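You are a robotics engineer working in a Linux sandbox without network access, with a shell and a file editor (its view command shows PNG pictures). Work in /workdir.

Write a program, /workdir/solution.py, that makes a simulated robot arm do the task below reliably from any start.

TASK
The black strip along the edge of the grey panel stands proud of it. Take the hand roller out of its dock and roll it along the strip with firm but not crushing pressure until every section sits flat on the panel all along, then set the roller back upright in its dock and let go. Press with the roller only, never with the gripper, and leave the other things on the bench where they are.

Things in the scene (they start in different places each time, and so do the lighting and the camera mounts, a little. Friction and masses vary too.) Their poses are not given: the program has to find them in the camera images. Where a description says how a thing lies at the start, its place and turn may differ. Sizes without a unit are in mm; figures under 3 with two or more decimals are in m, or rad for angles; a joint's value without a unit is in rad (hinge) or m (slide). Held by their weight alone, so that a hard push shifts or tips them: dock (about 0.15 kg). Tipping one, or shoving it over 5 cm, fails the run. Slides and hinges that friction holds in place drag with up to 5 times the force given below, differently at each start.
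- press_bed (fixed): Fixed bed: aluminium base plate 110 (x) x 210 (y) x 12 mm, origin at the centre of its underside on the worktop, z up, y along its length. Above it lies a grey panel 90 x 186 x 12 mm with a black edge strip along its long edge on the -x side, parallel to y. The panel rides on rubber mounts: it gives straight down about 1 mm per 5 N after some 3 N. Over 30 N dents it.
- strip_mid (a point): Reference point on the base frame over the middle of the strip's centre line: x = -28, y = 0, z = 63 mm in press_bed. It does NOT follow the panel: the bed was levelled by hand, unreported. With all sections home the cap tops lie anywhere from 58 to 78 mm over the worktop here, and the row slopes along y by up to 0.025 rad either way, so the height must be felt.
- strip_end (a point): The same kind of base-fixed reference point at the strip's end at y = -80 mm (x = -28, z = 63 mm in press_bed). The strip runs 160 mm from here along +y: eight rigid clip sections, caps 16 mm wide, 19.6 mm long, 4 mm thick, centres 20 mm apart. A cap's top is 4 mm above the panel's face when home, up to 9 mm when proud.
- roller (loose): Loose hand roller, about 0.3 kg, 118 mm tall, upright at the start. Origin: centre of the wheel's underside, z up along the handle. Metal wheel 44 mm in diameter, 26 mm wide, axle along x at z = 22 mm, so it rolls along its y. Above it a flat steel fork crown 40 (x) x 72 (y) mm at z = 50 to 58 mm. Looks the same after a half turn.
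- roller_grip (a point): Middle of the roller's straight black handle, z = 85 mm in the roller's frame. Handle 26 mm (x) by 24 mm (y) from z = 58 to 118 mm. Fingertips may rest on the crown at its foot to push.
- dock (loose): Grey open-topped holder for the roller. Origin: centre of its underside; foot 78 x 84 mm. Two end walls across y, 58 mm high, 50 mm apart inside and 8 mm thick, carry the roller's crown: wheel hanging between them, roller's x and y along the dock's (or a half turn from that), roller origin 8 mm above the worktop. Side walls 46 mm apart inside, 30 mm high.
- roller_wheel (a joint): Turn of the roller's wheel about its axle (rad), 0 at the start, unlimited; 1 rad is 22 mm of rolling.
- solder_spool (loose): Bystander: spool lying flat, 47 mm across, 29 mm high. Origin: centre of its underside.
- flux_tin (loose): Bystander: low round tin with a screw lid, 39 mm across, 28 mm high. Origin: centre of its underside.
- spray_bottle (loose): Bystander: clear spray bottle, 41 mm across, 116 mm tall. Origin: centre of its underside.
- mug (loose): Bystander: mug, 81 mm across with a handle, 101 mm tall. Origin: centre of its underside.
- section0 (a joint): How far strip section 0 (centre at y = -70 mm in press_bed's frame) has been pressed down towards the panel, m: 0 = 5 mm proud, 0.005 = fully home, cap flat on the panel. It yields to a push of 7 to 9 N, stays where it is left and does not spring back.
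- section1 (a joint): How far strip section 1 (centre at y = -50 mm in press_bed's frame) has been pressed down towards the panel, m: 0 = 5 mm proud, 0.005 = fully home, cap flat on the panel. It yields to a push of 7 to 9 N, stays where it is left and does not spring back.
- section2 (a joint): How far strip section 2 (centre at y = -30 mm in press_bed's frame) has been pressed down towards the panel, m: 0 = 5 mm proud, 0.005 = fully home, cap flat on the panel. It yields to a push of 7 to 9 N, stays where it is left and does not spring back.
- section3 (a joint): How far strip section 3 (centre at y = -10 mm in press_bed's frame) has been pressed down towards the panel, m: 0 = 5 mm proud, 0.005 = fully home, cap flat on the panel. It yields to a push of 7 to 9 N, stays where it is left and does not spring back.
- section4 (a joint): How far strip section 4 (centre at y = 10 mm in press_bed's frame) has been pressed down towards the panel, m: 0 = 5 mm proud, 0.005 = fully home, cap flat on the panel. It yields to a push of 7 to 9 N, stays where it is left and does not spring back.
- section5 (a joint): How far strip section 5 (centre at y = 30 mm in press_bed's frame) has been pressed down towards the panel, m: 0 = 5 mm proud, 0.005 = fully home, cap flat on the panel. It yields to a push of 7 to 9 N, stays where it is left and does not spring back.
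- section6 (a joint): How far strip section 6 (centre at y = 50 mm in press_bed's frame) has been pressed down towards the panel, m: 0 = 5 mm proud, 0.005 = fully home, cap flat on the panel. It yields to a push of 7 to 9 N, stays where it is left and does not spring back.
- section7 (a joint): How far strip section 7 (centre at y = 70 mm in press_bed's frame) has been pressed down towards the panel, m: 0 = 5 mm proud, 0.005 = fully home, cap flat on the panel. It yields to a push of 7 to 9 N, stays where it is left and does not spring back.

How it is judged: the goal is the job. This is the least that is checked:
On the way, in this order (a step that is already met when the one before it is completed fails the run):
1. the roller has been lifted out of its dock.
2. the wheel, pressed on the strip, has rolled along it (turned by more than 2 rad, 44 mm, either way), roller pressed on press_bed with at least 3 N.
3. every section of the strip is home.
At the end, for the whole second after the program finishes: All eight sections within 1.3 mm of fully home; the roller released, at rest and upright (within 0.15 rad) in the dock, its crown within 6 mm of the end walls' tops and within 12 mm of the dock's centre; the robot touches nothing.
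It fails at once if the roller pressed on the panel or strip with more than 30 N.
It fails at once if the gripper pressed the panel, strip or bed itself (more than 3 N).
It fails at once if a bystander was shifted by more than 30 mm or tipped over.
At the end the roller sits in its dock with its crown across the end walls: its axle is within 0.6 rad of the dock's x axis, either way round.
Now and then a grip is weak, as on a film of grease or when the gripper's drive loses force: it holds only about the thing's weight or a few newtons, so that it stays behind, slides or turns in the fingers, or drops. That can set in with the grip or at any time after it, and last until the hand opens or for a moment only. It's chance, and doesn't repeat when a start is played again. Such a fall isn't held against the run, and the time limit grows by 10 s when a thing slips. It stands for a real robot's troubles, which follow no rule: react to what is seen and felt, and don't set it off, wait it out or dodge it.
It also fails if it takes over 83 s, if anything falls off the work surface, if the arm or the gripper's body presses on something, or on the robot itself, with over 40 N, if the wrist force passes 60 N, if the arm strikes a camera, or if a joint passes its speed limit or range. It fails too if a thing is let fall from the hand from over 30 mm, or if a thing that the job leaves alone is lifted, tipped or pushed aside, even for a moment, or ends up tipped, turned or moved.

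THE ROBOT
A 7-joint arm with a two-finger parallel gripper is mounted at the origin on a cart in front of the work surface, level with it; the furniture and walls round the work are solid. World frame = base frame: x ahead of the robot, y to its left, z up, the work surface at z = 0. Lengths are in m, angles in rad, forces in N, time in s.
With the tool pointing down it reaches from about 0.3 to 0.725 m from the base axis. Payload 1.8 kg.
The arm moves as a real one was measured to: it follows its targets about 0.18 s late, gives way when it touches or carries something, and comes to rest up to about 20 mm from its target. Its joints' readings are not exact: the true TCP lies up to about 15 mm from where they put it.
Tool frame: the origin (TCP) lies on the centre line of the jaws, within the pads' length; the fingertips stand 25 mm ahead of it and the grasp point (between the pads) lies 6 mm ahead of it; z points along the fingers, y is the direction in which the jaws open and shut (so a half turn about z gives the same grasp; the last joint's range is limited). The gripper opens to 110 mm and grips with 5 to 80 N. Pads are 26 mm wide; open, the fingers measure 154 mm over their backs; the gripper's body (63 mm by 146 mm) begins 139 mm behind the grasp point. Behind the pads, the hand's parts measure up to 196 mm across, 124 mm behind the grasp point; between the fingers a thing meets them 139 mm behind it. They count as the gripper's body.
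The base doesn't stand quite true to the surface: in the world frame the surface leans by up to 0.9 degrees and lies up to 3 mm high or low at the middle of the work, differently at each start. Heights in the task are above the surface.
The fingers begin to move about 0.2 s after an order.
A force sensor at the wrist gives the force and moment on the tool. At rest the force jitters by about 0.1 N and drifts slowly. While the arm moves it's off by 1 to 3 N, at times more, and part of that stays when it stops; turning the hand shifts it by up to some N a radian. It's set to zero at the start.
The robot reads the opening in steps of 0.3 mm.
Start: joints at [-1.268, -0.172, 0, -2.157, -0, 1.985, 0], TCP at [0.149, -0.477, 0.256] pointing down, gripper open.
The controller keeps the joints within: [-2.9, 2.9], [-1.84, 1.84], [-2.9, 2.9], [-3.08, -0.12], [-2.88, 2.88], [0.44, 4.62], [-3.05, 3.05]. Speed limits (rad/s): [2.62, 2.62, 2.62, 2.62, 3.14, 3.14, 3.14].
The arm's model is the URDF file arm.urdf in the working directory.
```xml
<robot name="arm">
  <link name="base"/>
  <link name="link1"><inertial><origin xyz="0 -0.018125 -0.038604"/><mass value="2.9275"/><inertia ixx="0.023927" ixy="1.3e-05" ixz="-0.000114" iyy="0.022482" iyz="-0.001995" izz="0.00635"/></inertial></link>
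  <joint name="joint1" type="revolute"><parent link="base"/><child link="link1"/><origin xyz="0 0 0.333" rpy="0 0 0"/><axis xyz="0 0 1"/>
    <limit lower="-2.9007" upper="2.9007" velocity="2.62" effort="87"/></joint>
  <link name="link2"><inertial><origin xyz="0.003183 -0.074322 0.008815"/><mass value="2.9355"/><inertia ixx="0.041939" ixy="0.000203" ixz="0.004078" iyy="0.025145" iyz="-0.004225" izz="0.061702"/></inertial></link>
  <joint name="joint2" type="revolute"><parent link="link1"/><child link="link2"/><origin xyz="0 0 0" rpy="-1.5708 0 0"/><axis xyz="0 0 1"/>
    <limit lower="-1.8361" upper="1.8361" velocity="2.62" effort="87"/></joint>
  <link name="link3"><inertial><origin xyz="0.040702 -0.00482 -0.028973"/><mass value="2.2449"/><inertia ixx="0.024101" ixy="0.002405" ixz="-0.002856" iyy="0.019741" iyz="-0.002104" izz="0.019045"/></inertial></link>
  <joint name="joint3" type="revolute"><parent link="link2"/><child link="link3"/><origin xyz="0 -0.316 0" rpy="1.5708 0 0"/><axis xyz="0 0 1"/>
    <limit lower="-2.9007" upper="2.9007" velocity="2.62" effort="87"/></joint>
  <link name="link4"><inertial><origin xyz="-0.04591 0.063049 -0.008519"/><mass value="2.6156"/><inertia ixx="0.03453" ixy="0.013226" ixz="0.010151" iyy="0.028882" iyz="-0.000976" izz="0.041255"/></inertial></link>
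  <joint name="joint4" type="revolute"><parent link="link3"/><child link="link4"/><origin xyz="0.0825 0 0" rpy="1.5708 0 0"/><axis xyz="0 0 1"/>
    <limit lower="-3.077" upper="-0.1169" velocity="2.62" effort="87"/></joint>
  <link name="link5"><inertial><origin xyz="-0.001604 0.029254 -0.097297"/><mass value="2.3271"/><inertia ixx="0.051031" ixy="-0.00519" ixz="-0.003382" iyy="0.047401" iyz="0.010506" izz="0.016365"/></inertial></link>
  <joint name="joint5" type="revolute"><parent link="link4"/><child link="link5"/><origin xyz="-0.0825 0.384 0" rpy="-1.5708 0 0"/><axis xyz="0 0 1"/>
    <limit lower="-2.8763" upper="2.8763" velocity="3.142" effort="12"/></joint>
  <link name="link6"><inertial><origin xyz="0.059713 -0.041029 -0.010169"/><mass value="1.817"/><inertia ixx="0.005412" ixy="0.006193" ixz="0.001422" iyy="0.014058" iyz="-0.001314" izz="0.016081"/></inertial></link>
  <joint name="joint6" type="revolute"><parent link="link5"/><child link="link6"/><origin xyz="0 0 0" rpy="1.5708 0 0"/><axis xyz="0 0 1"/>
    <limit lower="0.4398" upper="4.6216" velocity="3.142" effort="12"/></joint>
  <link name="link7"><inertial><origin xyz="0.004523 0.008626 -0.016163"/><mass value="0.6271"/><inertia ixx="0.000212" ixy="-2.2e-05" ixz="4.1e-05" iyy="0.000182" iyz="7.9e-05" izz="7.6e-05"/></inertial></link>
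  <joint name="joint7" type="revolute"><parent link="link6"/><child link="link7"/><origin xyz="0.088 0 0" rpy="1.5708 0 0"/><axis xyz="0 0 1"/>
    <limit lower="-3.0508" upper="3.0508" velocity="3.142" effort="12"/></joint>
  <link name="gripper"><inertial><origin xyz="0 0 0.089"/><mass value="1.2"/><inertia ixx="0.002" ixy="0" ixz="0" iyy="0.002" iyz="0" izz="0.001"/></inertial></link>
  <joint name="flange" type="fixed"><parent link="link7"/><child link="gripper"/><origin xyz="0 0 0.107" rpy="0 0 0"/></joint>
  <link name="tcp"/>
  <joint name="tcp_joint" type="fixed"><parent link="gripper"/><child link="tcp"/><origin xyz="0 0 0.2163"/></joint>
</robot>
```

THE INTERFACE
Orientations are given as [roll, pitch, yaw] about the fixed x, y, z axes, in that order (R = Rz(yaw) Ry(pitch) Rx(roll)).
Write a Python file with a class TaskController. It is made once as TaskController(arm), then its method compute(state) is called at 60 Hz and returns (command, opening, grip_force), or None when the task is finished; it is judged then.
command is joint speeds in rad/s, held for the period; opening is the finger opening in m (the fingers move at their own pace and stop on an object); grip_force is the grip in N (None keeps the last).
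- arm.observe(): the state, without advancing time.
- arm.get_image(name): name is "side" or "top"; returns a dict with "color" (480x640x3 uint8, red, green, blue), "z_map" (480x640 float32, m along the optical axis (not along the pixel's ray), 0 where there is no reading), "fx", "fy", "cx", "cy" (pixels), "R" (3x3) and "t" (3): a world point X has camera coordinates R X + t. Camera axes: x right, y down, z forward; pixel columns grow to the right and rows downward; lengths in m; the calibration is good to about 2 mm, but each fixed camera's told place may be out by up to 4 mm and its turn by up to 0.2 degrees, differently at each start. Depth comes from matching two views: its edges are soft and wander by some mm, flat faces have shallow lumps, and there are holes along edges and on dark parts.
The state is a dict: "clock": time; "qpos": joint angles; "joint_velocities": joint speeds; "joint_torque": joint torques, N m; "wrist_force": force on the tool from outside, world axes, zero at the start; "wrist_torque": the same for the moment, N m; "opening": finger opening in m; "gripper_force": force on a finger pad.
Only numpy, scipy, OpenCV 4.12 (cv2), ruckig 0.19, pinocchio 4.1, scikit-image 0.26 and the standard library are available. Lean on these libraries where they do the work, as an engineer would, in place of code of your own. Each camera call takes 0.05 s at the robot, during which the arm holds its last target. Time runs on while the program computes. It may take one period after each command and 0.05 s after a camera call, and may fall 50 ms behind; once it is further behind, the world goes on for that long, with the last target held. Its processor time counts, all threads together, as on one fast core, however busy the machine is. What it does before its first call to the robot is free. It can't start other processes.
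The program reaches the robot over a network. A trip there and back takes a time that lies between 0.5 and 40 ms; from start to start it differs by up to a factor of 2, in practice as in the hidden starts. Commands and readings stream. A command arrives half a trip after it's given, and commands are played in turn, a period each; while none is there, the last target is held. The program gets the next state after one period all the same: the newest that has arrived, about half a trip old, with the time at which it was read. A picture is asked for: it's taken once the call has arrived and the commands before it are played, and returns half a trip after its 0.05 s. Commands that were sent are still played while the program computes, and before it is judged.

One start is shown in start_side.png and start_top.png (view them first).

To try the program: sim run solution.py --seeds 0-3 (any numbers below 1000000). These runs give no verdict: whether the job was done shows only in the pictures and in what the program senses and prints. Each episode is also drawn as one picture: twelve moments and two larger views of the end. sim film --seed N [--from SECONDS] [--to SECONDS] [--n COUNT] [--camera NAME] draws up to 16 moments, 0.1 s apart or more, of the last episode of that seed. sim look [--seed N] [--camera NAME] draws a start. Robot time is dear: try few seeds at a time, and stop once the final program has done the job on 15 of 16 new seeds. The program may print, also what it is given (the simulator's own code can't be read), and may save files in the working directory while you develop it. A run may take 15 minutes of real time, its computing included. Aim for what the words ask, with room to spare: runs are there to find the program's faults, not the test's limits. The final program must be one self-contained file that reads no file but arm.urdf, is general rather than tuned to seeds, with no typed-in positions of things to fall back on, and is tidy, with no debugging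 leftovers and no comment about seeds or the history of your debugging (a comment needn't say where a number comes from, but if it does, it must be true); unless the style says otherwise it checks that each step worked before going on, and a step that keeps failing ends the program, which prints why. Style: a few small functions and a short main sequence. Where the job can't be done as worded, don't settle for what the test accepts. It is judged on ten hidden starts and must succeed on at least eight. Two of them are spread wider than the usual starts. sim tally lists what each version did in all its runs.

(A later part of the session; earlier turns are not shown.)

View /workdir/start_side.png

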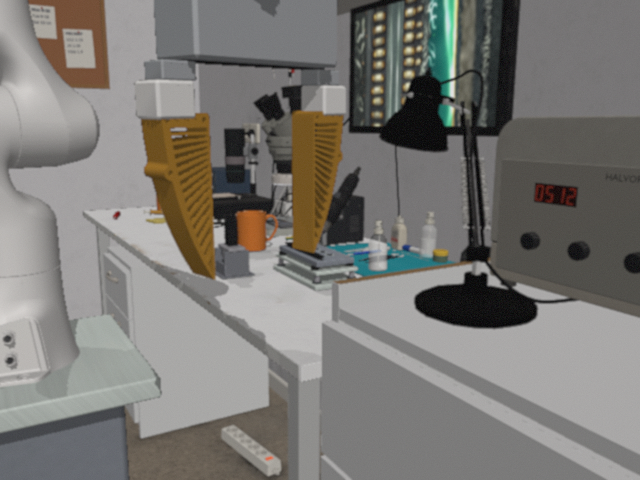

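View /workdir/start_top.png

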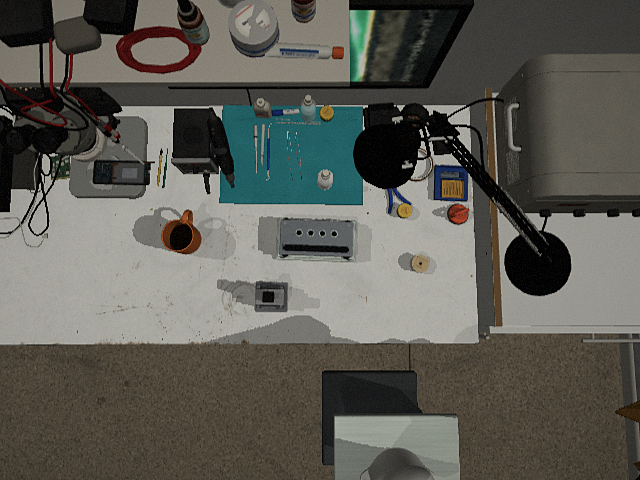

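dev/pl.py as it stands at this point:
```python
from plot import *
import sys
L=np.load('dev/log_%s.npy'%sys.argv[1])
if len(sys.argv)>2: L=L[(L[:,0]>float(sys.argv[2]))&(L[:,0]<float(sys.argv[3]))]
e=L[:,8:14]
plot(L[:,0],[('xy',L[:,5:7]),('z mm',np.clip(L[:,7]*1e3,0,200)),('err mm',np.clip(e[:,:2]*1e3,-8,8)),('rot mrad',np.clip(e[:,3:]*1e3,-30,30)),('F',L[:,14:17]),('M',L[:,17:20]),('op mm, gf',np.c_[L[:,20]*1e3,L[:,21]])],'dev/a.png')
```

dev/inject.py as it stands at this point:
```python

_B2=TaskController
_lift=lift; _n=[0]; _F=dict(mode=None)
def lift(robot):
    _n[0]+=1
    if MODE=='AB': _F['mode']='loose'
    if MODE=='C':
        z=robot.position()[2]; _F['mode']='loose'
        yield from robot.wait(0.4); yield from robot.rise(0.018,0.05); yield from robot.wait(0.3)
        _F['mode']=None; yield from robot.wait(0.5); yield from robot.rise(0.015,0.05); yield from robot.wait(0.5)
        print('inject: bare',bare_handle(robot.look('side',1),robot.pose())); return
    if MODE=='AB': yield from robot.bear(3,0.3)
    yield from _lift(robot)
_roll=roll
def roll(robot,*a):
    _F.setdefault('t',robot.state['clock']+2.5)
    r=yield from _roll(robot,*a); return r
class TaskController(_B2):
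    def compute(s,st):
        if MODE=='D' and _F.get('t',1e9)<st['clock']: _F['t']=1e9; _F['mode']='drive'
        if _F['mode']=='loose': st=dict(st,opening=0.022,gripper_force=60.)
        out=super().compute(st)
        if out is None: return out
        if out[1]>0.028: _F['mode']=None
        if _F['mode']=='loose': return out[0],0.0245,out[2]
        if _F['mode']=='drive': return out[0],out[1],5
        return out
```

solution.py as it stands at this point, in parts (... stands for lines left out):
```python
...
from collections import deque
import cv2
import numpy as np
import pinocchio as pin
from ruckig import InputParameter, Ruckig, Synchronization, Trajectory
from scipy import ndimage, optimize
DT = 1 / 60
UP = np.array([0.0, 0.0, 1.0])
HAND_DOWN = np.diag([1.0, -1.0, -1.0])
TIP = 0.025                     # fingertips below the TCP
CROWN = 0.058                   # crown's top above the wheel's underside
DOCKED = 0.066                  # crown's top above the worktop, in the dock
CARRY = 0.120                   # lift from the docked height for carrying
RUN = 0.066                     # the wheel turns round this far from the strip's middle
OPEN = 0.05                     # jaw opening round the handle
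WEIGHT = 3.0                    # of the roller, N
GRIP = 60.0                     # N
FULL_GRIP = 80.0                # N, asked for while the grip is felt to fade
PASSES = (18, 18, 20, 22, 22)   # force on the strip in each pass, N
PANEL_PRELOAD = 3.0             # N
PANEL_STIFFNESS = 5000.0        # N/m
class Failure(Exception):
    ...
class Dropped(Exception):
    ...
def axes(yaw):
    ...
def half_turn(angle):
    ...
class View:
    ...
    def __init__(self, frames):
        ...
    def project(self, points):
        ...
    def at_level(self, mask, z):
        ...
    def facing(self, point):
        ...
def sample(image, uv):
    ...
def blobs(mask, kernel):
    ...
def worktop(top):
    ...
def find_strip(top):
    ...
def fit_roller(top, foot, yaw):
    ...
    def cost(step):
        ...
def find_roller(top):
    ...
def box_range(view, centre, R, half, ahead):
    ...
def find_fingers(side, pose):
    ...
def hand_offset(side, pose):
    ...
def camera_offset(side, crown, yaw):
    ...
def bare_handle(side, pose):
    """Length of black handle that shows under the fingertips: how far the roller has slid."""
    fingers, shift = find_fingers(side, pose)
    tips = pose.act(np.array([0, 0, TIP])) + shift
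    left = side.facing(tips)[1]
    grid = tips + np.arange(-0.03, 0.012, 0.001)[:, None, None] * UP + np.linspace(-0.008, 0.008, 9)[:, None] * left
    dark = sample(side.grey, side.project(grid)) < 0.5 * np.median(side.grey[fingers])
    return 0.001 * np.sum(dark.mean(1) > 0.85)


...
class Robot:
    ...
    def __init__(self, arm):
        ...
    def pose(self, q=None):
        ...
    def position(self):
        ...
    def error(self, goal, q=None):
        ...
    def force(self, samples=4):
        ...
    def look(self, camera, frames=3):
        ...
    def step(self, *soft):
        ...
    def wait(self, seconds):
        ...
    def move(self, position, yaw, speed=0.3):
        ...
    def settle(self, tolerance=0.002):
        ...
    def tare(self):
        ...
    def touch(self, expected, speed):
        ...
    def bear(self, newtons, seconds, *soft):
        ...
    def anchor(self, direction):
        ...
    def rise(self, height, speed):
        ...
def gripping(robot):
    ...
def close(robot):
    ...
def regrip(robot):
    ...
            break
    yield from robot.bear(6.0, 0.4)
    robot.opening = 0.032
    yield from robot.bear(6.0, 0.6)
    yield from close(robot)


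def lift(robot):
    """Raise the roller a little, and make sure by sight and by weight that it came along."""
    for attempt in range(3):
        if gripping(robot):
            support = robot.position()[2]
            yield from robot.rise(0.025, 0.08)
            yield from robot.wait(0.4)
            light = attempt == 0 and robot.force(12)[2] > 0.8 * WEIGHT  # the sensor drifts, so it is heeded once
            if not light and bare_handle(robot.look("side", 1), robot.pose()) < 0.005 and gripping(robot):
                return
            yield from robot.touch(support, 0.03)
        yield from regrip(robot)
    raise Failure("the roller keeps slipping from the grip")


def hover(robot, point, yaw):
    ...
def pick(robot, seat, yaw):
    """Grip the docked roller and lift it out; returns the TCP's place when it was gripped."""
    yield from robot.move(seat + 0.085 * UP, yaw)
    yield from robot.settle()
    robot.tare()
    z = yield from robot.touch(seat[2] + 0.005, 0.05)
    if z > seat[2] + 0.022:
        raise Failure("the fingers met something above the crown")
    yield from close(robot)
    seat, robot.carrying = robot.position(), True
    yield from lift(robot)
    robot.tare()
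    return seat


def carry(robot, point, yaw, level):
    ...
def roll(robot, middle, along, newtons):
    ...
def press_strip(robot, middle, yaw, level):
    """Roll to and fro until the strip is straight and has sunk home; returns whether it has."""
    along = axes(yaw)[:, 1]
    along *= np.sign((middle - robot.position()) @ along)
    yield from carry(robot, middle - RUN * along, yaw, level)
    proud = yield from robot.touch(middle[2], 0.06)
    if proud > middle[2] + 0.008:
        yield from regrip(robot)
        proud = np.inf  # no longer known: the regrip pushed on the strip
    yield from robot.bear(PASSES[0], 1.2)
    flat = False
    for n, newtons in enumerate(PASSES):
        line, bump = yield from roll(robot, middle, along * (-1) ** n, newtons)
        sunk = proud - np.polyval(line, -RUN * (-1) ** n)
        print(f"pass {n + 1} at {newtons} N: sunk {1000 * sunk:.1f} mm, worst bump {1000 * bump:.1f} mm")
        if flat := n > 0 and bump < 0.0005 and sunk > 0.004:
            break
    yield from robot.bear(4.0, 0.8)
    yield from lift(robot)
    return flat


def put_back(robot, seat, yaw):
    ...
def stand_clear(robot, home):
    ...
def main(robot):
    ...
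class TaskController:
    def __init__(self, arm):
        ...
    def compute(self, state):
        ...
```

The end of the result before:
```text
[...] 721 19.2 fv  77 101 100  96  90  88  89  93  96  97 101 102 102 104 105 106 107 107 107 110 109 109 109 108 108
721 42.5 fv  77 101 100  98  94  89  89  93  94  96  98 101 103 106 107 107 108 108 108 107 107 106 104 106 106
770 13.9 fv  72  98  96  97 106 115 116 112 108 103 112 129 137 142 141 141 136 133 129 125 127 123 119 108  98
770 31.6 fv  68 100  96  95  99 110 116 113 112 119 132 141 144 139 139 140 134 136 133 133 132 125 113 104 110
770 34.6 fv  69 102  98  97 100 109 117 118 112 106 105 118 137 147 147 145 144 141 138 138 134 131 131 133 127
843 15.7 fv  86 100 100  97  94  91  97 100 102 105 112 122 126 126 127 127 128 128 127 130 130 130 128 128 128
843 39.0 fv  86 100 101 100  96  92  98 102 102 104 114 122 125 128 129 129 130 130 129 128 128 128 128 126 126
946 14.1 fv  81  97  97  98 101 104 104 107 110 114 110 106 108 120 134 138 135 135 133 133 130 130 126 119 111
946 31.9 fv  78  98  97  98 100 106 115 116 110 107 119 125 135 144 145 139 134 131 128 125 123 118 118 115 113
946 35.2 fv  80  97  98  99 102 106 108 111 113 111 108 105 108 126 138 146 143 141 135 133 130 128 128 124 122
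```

```bash
cd /workdir; python - <<'E'
s=open('solution.py').read()
def rep(a,b):
    global s
    assert s.count(a)==1,a
    s=s.replace(a,b)
rep('''    dark = sample(side.grey, side.project(grid)) < 0.5 * np.median(side.grey[fingers])
    return 0.001 * np.sum(dark.mean(1) > 0.85)''','''    value = side.rgb.max(2)
    dark = sample(value, side.project(grid)) < 0.56 * np.median(value[fingers])
    return 0.001 * np.sum(dark.mean(1) > 0.7)''')
rep("np.arange(-0.03, 0.012, 0.001)","np.arange(-0.026, 0.012, 0.001)")
a=s.index('def lift(');b=s.index('def hover')
s=s[:a]+'''def lift(robot, margin=0.4 * WEIGHT):
    """Raise the roller a little, and make sure by sight and by weight that it came along.

    One bad sign is enough for a new grip. After that it takes both, as the force sensor drifts.
    """
    for agree in (any, all, all):
        if gripping(robot):
            support = robot.position()[2]
            yield from robot.rise(0.025, 0.08)
            yield from robot.wait(0.4)
            signs = robot.force(12)[2] > margin, bare_handle(robot.look("side", 1), robot.pose()) > 0.005
            if gripping(robot) and not agree(signs):
                return
            yield from robot.touch(support, 0.03)
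        yield from regrip(robot)
    raise Failure("the roller keeps slipping from the grip")


'''+s[b:]
rep('''    yield from lift(robot)
    robot.tare()
    return seat''','''    yield from lift(robot, 0.6 * WEIGHT)  # its true weight is not known yet
    robot.tare()
    return seat''')
open('solution.py','w').write(s)
E
sed -i 's/^def lift(robot):/def lift(robot,*a):/; s/yield from _lift(robot)/yield from _lift(robot,*a)/' dev/inject.py
inj(){ (cat solution.py dev/tail.py; echo "MODE='$1'"; cat dev/inject.py) > dev/inj_$1.py; sim run dev/inj_$1.py --seeds $2; }
inj AB 8,11; sed -n '215,520p' solution.py
```

```text
seed 8: ran (49.15 s, 1.08 s of it while the program computed)
  peaks (forces smoothed over 0.04 s; joint_speed as a share of its limit): {'wrist_N': 18.66, 'joint_speed': 0.56}
  printed:
      find_roller (array([ 0.5011, -0.1098,  0.0692]), np.float64(-0.09074425043822032))
      hand_offset [-0.0032  0.0003  0.    ]
      hand_offset [-0.001  0.001  0.   ]
      camera_offset [ 0.0038 -0.004   0.    ]
      bare_handle 0.005
    the grip is weak or has slipped: gripping again
      bare_handle 0.0
    pass 1 at 18 N: sunk 3.5 mm, worst bump 1.2 mm
    pass 2 at 18 N: sunk 5.4 mm, worst bump 0.2 mm
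      bare_handle 0.017
    the grip is weak or has slipped: gripping again
    the roller has dropped
    stopped: the roller is not standing in its dock
    tag 521
seed 11: ran (55.73 s, 1.43 s of it while the program computed)
  peaks (forces smoothed over 0.04 s; joint_speed as a share of its limit): {'wrist_N': 18.89, 'joint_speed': 0.55}
  printed:
      find_roller (array([0.4753, 0.0133, 0.0641]), np.float64(-0.28244984602523493))
      hand_offset [-0.0083  0.0042  0.    ]
      hand_offset [-0.0044  0.0061  0.    ]
      camera_offset [ 0.0062  0.0032 -0.    ]
      bare_handle 0.022
    the grip is weak or has slipped: gripping again
      bare_handle 0.0
    pass 1 at 18 N: sunk 2.9 mm, worst bump 1.9 mm
    pass 2 at 18 N: sunk 5.5 mm, worst bump 0.3 mm
      bare_handle 0.023
    the grip is weak or has slipped: gripping again
      bare_handle 0.0
      find_roller (array([0.4742, 0.0149, 0.0642]), np.float64(-0.2651299248051284))
    done: the strip is flat and the roller is in its dock
    tag 464
seed 8 drawn, picture: /workdir/pics/film_36_8.png
seed 11 drawn, picture: /workdir/pics/film_36_11.png
2 run
    ahead, left, sideways, upward = side.facing(centre)
    near = ndimage.binary_dilation(abs((side.points - centre) @ ahead) < 0.035)
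    handle = near & (abs(sideways) < 0.035) & (abs(upward) < 0.014)
    if handle.sum() < 50:
        return np.zeros(3)
    shift = left * sideways[handle & (side.grey < np.percentile(side.grey[handle], 30) + 15)].mean()
    return shift + ahead * (box_range(side, centre + shift, axes(yaw), [0.013, 0.012, 0.023], ahead) or 0.0)


def bare_handle(side, pose):
    """Length of black handle that shows under the fingertips: how far the roller has slid."""
    fingers, shift = find_fingers(side, pose)
    tips = pose.act(np.array([0, 0, TIP])) + shift
    left = side.facing(tips)[1]
    grid = tips + np.arange(-0.026, 0.012, 0.001)[:, None, None] * UP + np.linspace(-0.008, 0.008, 9)[:, None] * left
    value = side.rgb.max(2)
    dark = sample(value, side.project(grid)) < 0.56 * np.median(value[fingers])
    return 0.001 * np.sum(dark.mean(1) > 0.7)


# ---------------------------------------------------------------- moving

class Robot:
    """Cartesian servo with the hand pointing down. Motions are generators of one command a period."""

    def __init__(self, arm):
        self.model = pin.buildModelFromUrdf("arm.urdf")
        self.data, self.tcp = self.model.createData(), self.model.getFrameId("tcp")
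        self.arm, self.state = arm, arm.observe()
        self.q = self.state["qpos"].copy()
        self.goal = np.r_[self.position(), pin.rpy.matrixToRpy(self.pose().rotation)[2]]  # x, y, z, yaw
        self.past = deque([self.goal.copy()], maxlen=12)  # the arm follows this many periods late
        self.forces = deque([np.zeros(3)], maxlen=18)
        self.zero, self.integral, self.trim = np.zeros(3), np.zeros(6), np.zeros(6)
        self.opening, self.grip, self.carrying = OPEN, GRIP, False

    def pose(self, q=None):
        pin.framesForwardKinematics(self.model, self.data, self.state["qpos"] if q is None else q)
        return self.data.oMf[self.tcp].copy()

    def position(self):
        return self.pose().translation

    def error(self, goal, q=None):
        pose = self.pose(q)
        return np.r_[goal[:3] - pose.translation, pin.log3(axes(goal[3]) @ HAND_DOWN @ pose.rotation.T)]

    def force(self, samples=4):
        """Force from outside on the hand, or on the roller when that is carried."""
        return np.mean(list(self.forces)[-samples:], 0) - self.zero + self.carrying * WEIGHT * UP

    def look(self, camera, frames=3):
        return View([self.arm.get_image(camera) for _ in range(frames)])

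    def step(self, *soft):
        """One period. Feedback overcomes the joints' friction, but not along the `soft` directions."""
        if self.carrying and self.state["opening"] < 0.012:
            raise Dropped
        self.past.append(self.goal.copy())
        self.forces.append(self.state["wrist_force"])
        error = self.error(self.past[0])
        for direction in soft:
            error[:3] -= direction * (direction @ error[:3])
        rate, limit = np.repeat([0.014, 0.07], 3), np.repeat([0.04, 0.15], 3)
        self.integral = np.clip(self.integral + DT * np.clip(3.5 * error, -rate, rate), -limit, limit)
        self.trim += 0.5 * (self.integral + 0.35 * error - self.trim)
        J = pin.computeFrameJacobian(self.model, self.data, self.q, self.tcp, pin.LOCAL_WORLD_ALIGNED)
        J[:, 2] = 0  # the third joint is spare
        speed = np.linalg.lstsq(J, self.error(self.goal, self.q) + self.trim, rcond=1e-3)[0] / DT
        speed /= max(1, abs(speed).max() / 1.8)
        self.q += speed * DT
        fading = self.carrying and self.grip == GRIP and self.state["gripper_force"] < GRIP / 2
        yield speed, self.opening, FULL_GRIP if fading else self.grip

    def wait(self, seconds):
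        for _ in range(round(seconds / DT)):
            yield from self.step()

    def move(self, position, yaw, speed=0.3):
        """Straight line."""
        plan, path = InputParameter(4), Trajectory(4)
        plan.current_position, plan.target_position = self.goal, [*position, yaw]
        plan.max_velocity = [speed] * 3 + [1.2]
        plan.max_acceleration, plan.max_jerk = [0.7] * 3 + [3], [5] * 3 + [20]
        plan.synchronization = Synchronization.Phase
        Ruckig(4).calculate(plan, path)
        for t in np.arange(DT, path.duration + DT, DT):
            self.goal = np.array(path.at_time(min(t, path.duration))[0])
            yield from self.step()

    def settle(self, tolerance=0.002):
        """Wait until the hand is over its goal."""
        yield from self.wait(0.4)
        for _ in range(90):
            if np.linalg.norm(self.error(self.goal)[:2]) < tolerance:
                return
            yield from self.step()

    def tare(self):
        self.zero = np.mean(self.forces, 0) + self.carrying * WEIGHT * UP

    def touch(self, expected, speed):
        """Lower the hand, slowing towards the expected height, until it meets something; returns that height."""
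        while (z := self.position()[2]) > expected - 0.02 and self.goal[2] > z - 0.05:
            pace = np.clip(2 * (z - expected - 0.005), 0.012, speed)
            if self.force()[2] > 2.2 + 40 * pace:
                return z
            self.goal[2] -= pace * DT
            yield from self.step(UP)
        raise Failure("nothing was felt under the hand")

    def bear(self, newtons, seconds, *soft):
        """Press down with a given force, yielding to forces along the axle so that the wheel does not skid."""
        axle = axes(self.goal[3])[:, 0]
        for _ in range(round(seconds / DT)):
            self.integral[:3] += DT * 0.004 * axle * (axle @ self.force())
            self.goal[2] += DT * np.clip(0.004 * (self.force()[2] - newtons), -0.03, 0.06)
            yield from self.step(UP, *soft)

    def anchor(self, direction):
        """Bring the goal back to the hand along a soft direction, without a jump in the command."""
        lead = direction * (direction @ (self.goal[:3] - self.position()))
        self.goal[:3] -= lead
        self.trim[:3] += lead
        self.integral[:3] += lead
        self.past = deque([self.goal.copy()], maxlen=self.past.maxlen)

    def rise(self, height, speed):
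        """Go straight up after bearing on something."""
        self.anchor(UP)
        yield from self.move(self.goal[:3] + height * UP, self.goal[3], speed)


# ---------------------------------------------------------------- the job

def gripping(robot):
    """Whether the jaws are firmly shut on the handle."""
    return abs(robot.state["opening"] - 0.023) < 0.004 and robot.state["gripper_force"] > GRIP / 2


def close(robot):
    """Close slowly on the handle, with the fingertips resting on the crown."""
    robot.grip = GRIP
    while robot.opening > 0.018:
        robot.opening -= 0.03 * DT
        yield from robot.bear(2.0 + robot.carrying * WEIGHT, DT)
    robot.opening = 0.0
    yield from robot.bear(2.0 + robot.carrying * WEIGHT, 0.5)


def regrip(robot):
    """With the roller standing on something, slide the fingers down to the crown and take a new grip."""
    print("the grip is weak or has slipped: gripping again")
    yield from robot.bear(5.0, 0.4)
    robot.grip, still = 5.0, 0
    for _ in range(40):
        z = robot.position()[2]
        yield from robot.bear(16.0, 0.1)
        still = still + 1 if robot.force()[2] > 13 and z - robot.position()[2] < 0.0004 else 0
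        if still == 2:
            break
    yield from robot.bear(6.0, 0.4)
    robot.opening = 0.032
    yield from robot.bear(6.0, 0.6)
    yield from close(robot)


def lift(robot, margin=0.4 * WEIGHT):
    """Raise the roller a little, and make sure by sight and by weight that it came along.

    One bad sign is enough for a new grip. After that it takes both, as the force sensor drifts.
    """
    for agree in (any, all, all):
        if gripping(robot):
            support = robot.position()[2]
            yield from robot.rise(0.025, 0.08)
            yield from robot.wait(0.4)
            signs = robot.force(12)[2] > margin, bare_handle(robot.look("side", 1), robot.pose()) > 0.005
            if gripping(robot) and not agree(signs):
                return
            yield from robot.touch(support, 0.03)
        yield from regrip(robot)
    raise Failure("the roller keeps slipping from the grip")


def hover(robot, point, yaw):
    """Bring the empty hand over a point; returns the side view and the hand's offset in it."""
    yield from robot.move([*point[:2], max(robot.goal[2], point[2] + 0.135)], yaw, 0.45)
    yield from robot.move(point + 0.135 * UP, yaw)
    yield from robot.wait(0.6)
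    side = robot.look("side")
    return side, hand_offset(side, robot.pose())


def pick(robot, seat, yaw):
    """Grip the docked roller and lift it out; returns the TCP's place when it was gripped."""
    yield from robot.move(seat + 0.085 * UP, yaw)
    yield from robot.settle()
    robot.tare()
    z = yield from robot.touch(seat[2] + 0.005, 0.05)
    if z > seat[2] + 0.022:
        raise Failure("the fingers met something above the crown")
    yield from close(robot)
    seat, robot.carrying = robot.position(), True
    yield from lift(robot, 0.6 * WEIGHT)  # its true weight is not known yet
    robot.tare()
    return seat


def carry(robot, point, yaw, level):
    """Up to a level, then across to over a point."""
    yield from robot.move([*robot.goal[:2], level], robot.goal[3], 0.2)
    yield from robot.move([*point[:2], level], yaw)


def roll(robot, middle, along, newtons):
    """One pass towards +`along`; returns the line fitted to the heights felt and the worst bump on it."""
    felt = []
    while (s := (robot.position() - middle) @ along) < RUN and len(felt) * DT < 10:
        if not gripping(robot):
            robot.anchor(along)
            yield from regrip(robot)
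            yield from robot.bear(newtons, 1.2)
        robot.goal[:3] += along * DT * np.clip(1.2 * (RUN - s), 0.014, 0.032)
        yield from robot.bear(newtons, DT, along)
        felt.append((s, robot.position()[2] + (robot.force()[2] - PANEL_PRELOAD) / PANEL_STIFFNESS))
    robot.goal[:3] -= 0.005 * along
    robot.anchor(along)
    places, heights = np.array(felt).T
    line = np.polyfit(places, heights, 1)
    bump = abs(ndimage.median_filter(heights - np.polyval(line, places), 9)).max()
    return line, bump if s >= RUN else np.inf


def press_strip(robot, middle, yaw, level):
    """Roll to and fro until the strip is straight and has sunk home; returns whether it has."""
    along = axes(yaw)[:, 1]
    along *= np.sign((middle - robot.position()) @ along)
    yield from carry(robot, middle - RUN * along, yaw, level)
    proud = yield from robot.touch(middle[2], 0.06)
    if proud > middle[2] + 0.008:
        yield from regrip(robot)
        proud = np.inf  # no longer known: the regrip pushed on the strip
    yield from robot.bear(PASSES[0], 1.2)
    flat = False
    for n, newtons in enumerate(PASSES):
        line, bump = yield from roll(robot, middle, along * (-1) ** n, newtons)
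        sunk = proud - np.polyval(line, -RUN * (-1) ** n)
        print(f"pass {n + 1} at {newtons} N: sunk {1000 * sunk:.1f} mm, worst bump {1000 * bump:.1f} mm")
        if flat := n > 0 and bump < 0.0005 and sunk > 0.004:
            break
    yield from robot.bear(4.0, 0.8)
    yield from lift(robot)
    return flat


def put_back(robot, seat, yaw):
    """Lower the roller into its dock until the crown rests on the walls, and let go."""
    for shift in (0.0, 0.006, -0.006):
        yield from carry(robot, seat + shift * axes(yaw)[:, 0], yaw, seat[2] + CARRY)
        yield from robot.move(robot.goal[:3] - 0.035 * UP, yaw, 0.1)
        yield from robot.settle()
        robot.tare()
        if (yield from robot.touch(seat[2], 0.04)) > seat[2] + 0.004:
            yield from regrip(robot)
        if robot.position()[2] <= seat[2] + 0.004:
            yield from robot.bear(5.0, 0.4)
            robot.carrying, robot.opening = False, OPEN
            yield from robot.bear(1.0, 0.5)
            return
        yield from lift(robot)
    raise Failure("the roller does not go into its dock")


def stand_clear(robot, home):
    """Take the empty hand up and out of the top camera's way."""
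    robot.carrying, robot.opening = False, OPEN
    yield from robot.rise(home[2] - robot.position()[2], 0.2)
    yield from robot.move(home, robot.goal[3], 0.45)
    yield from robot.wait(0.3)


def main(robot):
    home, top = robot.position(), robot.look("top", 4)
    strip, strip_yaw = find_strip(top)
    crown, yaw = find_roller(top)
    _, hand_at_strip = yield from hover(robot, strip, strip_yaw)
    flat = None
    for _ in range(2):
        side, hand_at_dock = yield from hover(robot, crown, yaw)
        cameras = camera_offset(side, crown, yaw)
        try:
            seat = yield from pick(robot, crown + cameras - hand_at_dock + TIP * UP, yaw)
            middle = strip + cameras - hand_at_strip + (seat[2] - crown[2] + CROWN) * UP
            flat = yield from press_strip(robot, middle, strip_yaw, seat[2] + CARRY)
            yield from put_back(robot, seat, yaw)
        except Dropped:
            print("the roller has dropped")
        yield from stand_clear(robot, home)
        crown, yaw = find_roller(robot.look("top"))
        if flat is not None:
            break
    if not flat:
        raise Failure("the strip could not be rolled flat")
    print("done: the strip is flat and the roller is in its dock")
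```

```bash
cd /workdir; python dev/pl.py 521 33 46; sim film --seed 8 --from 36 --to 43.5 --n 16; python - <<'E'
import cv2,glob,os
f=max(glob.glob('pics/part_*_8.png'),key=os.path.getmtime);im=cv2.imread(f);print(im.shape)
import numpy as np
T=[cv2.resize(im[r*225+70:r*225+160,c*300+85:c*300+175],None,fx=4,fy=4,interpolation=cv2.INTER_CUBIC) for r in range(4) for c in range(4)]
cv2.imwrite('dev/c.png',np.vstack([np.hstack(T[i:i+4]) for i in range(0,16,4)]))
E
```

View /workdir/dev/c.png

View /workdir/dev/a.png

```text
picture: /workdir/pics/part_2_8.png
(900, 1200, 3)
```

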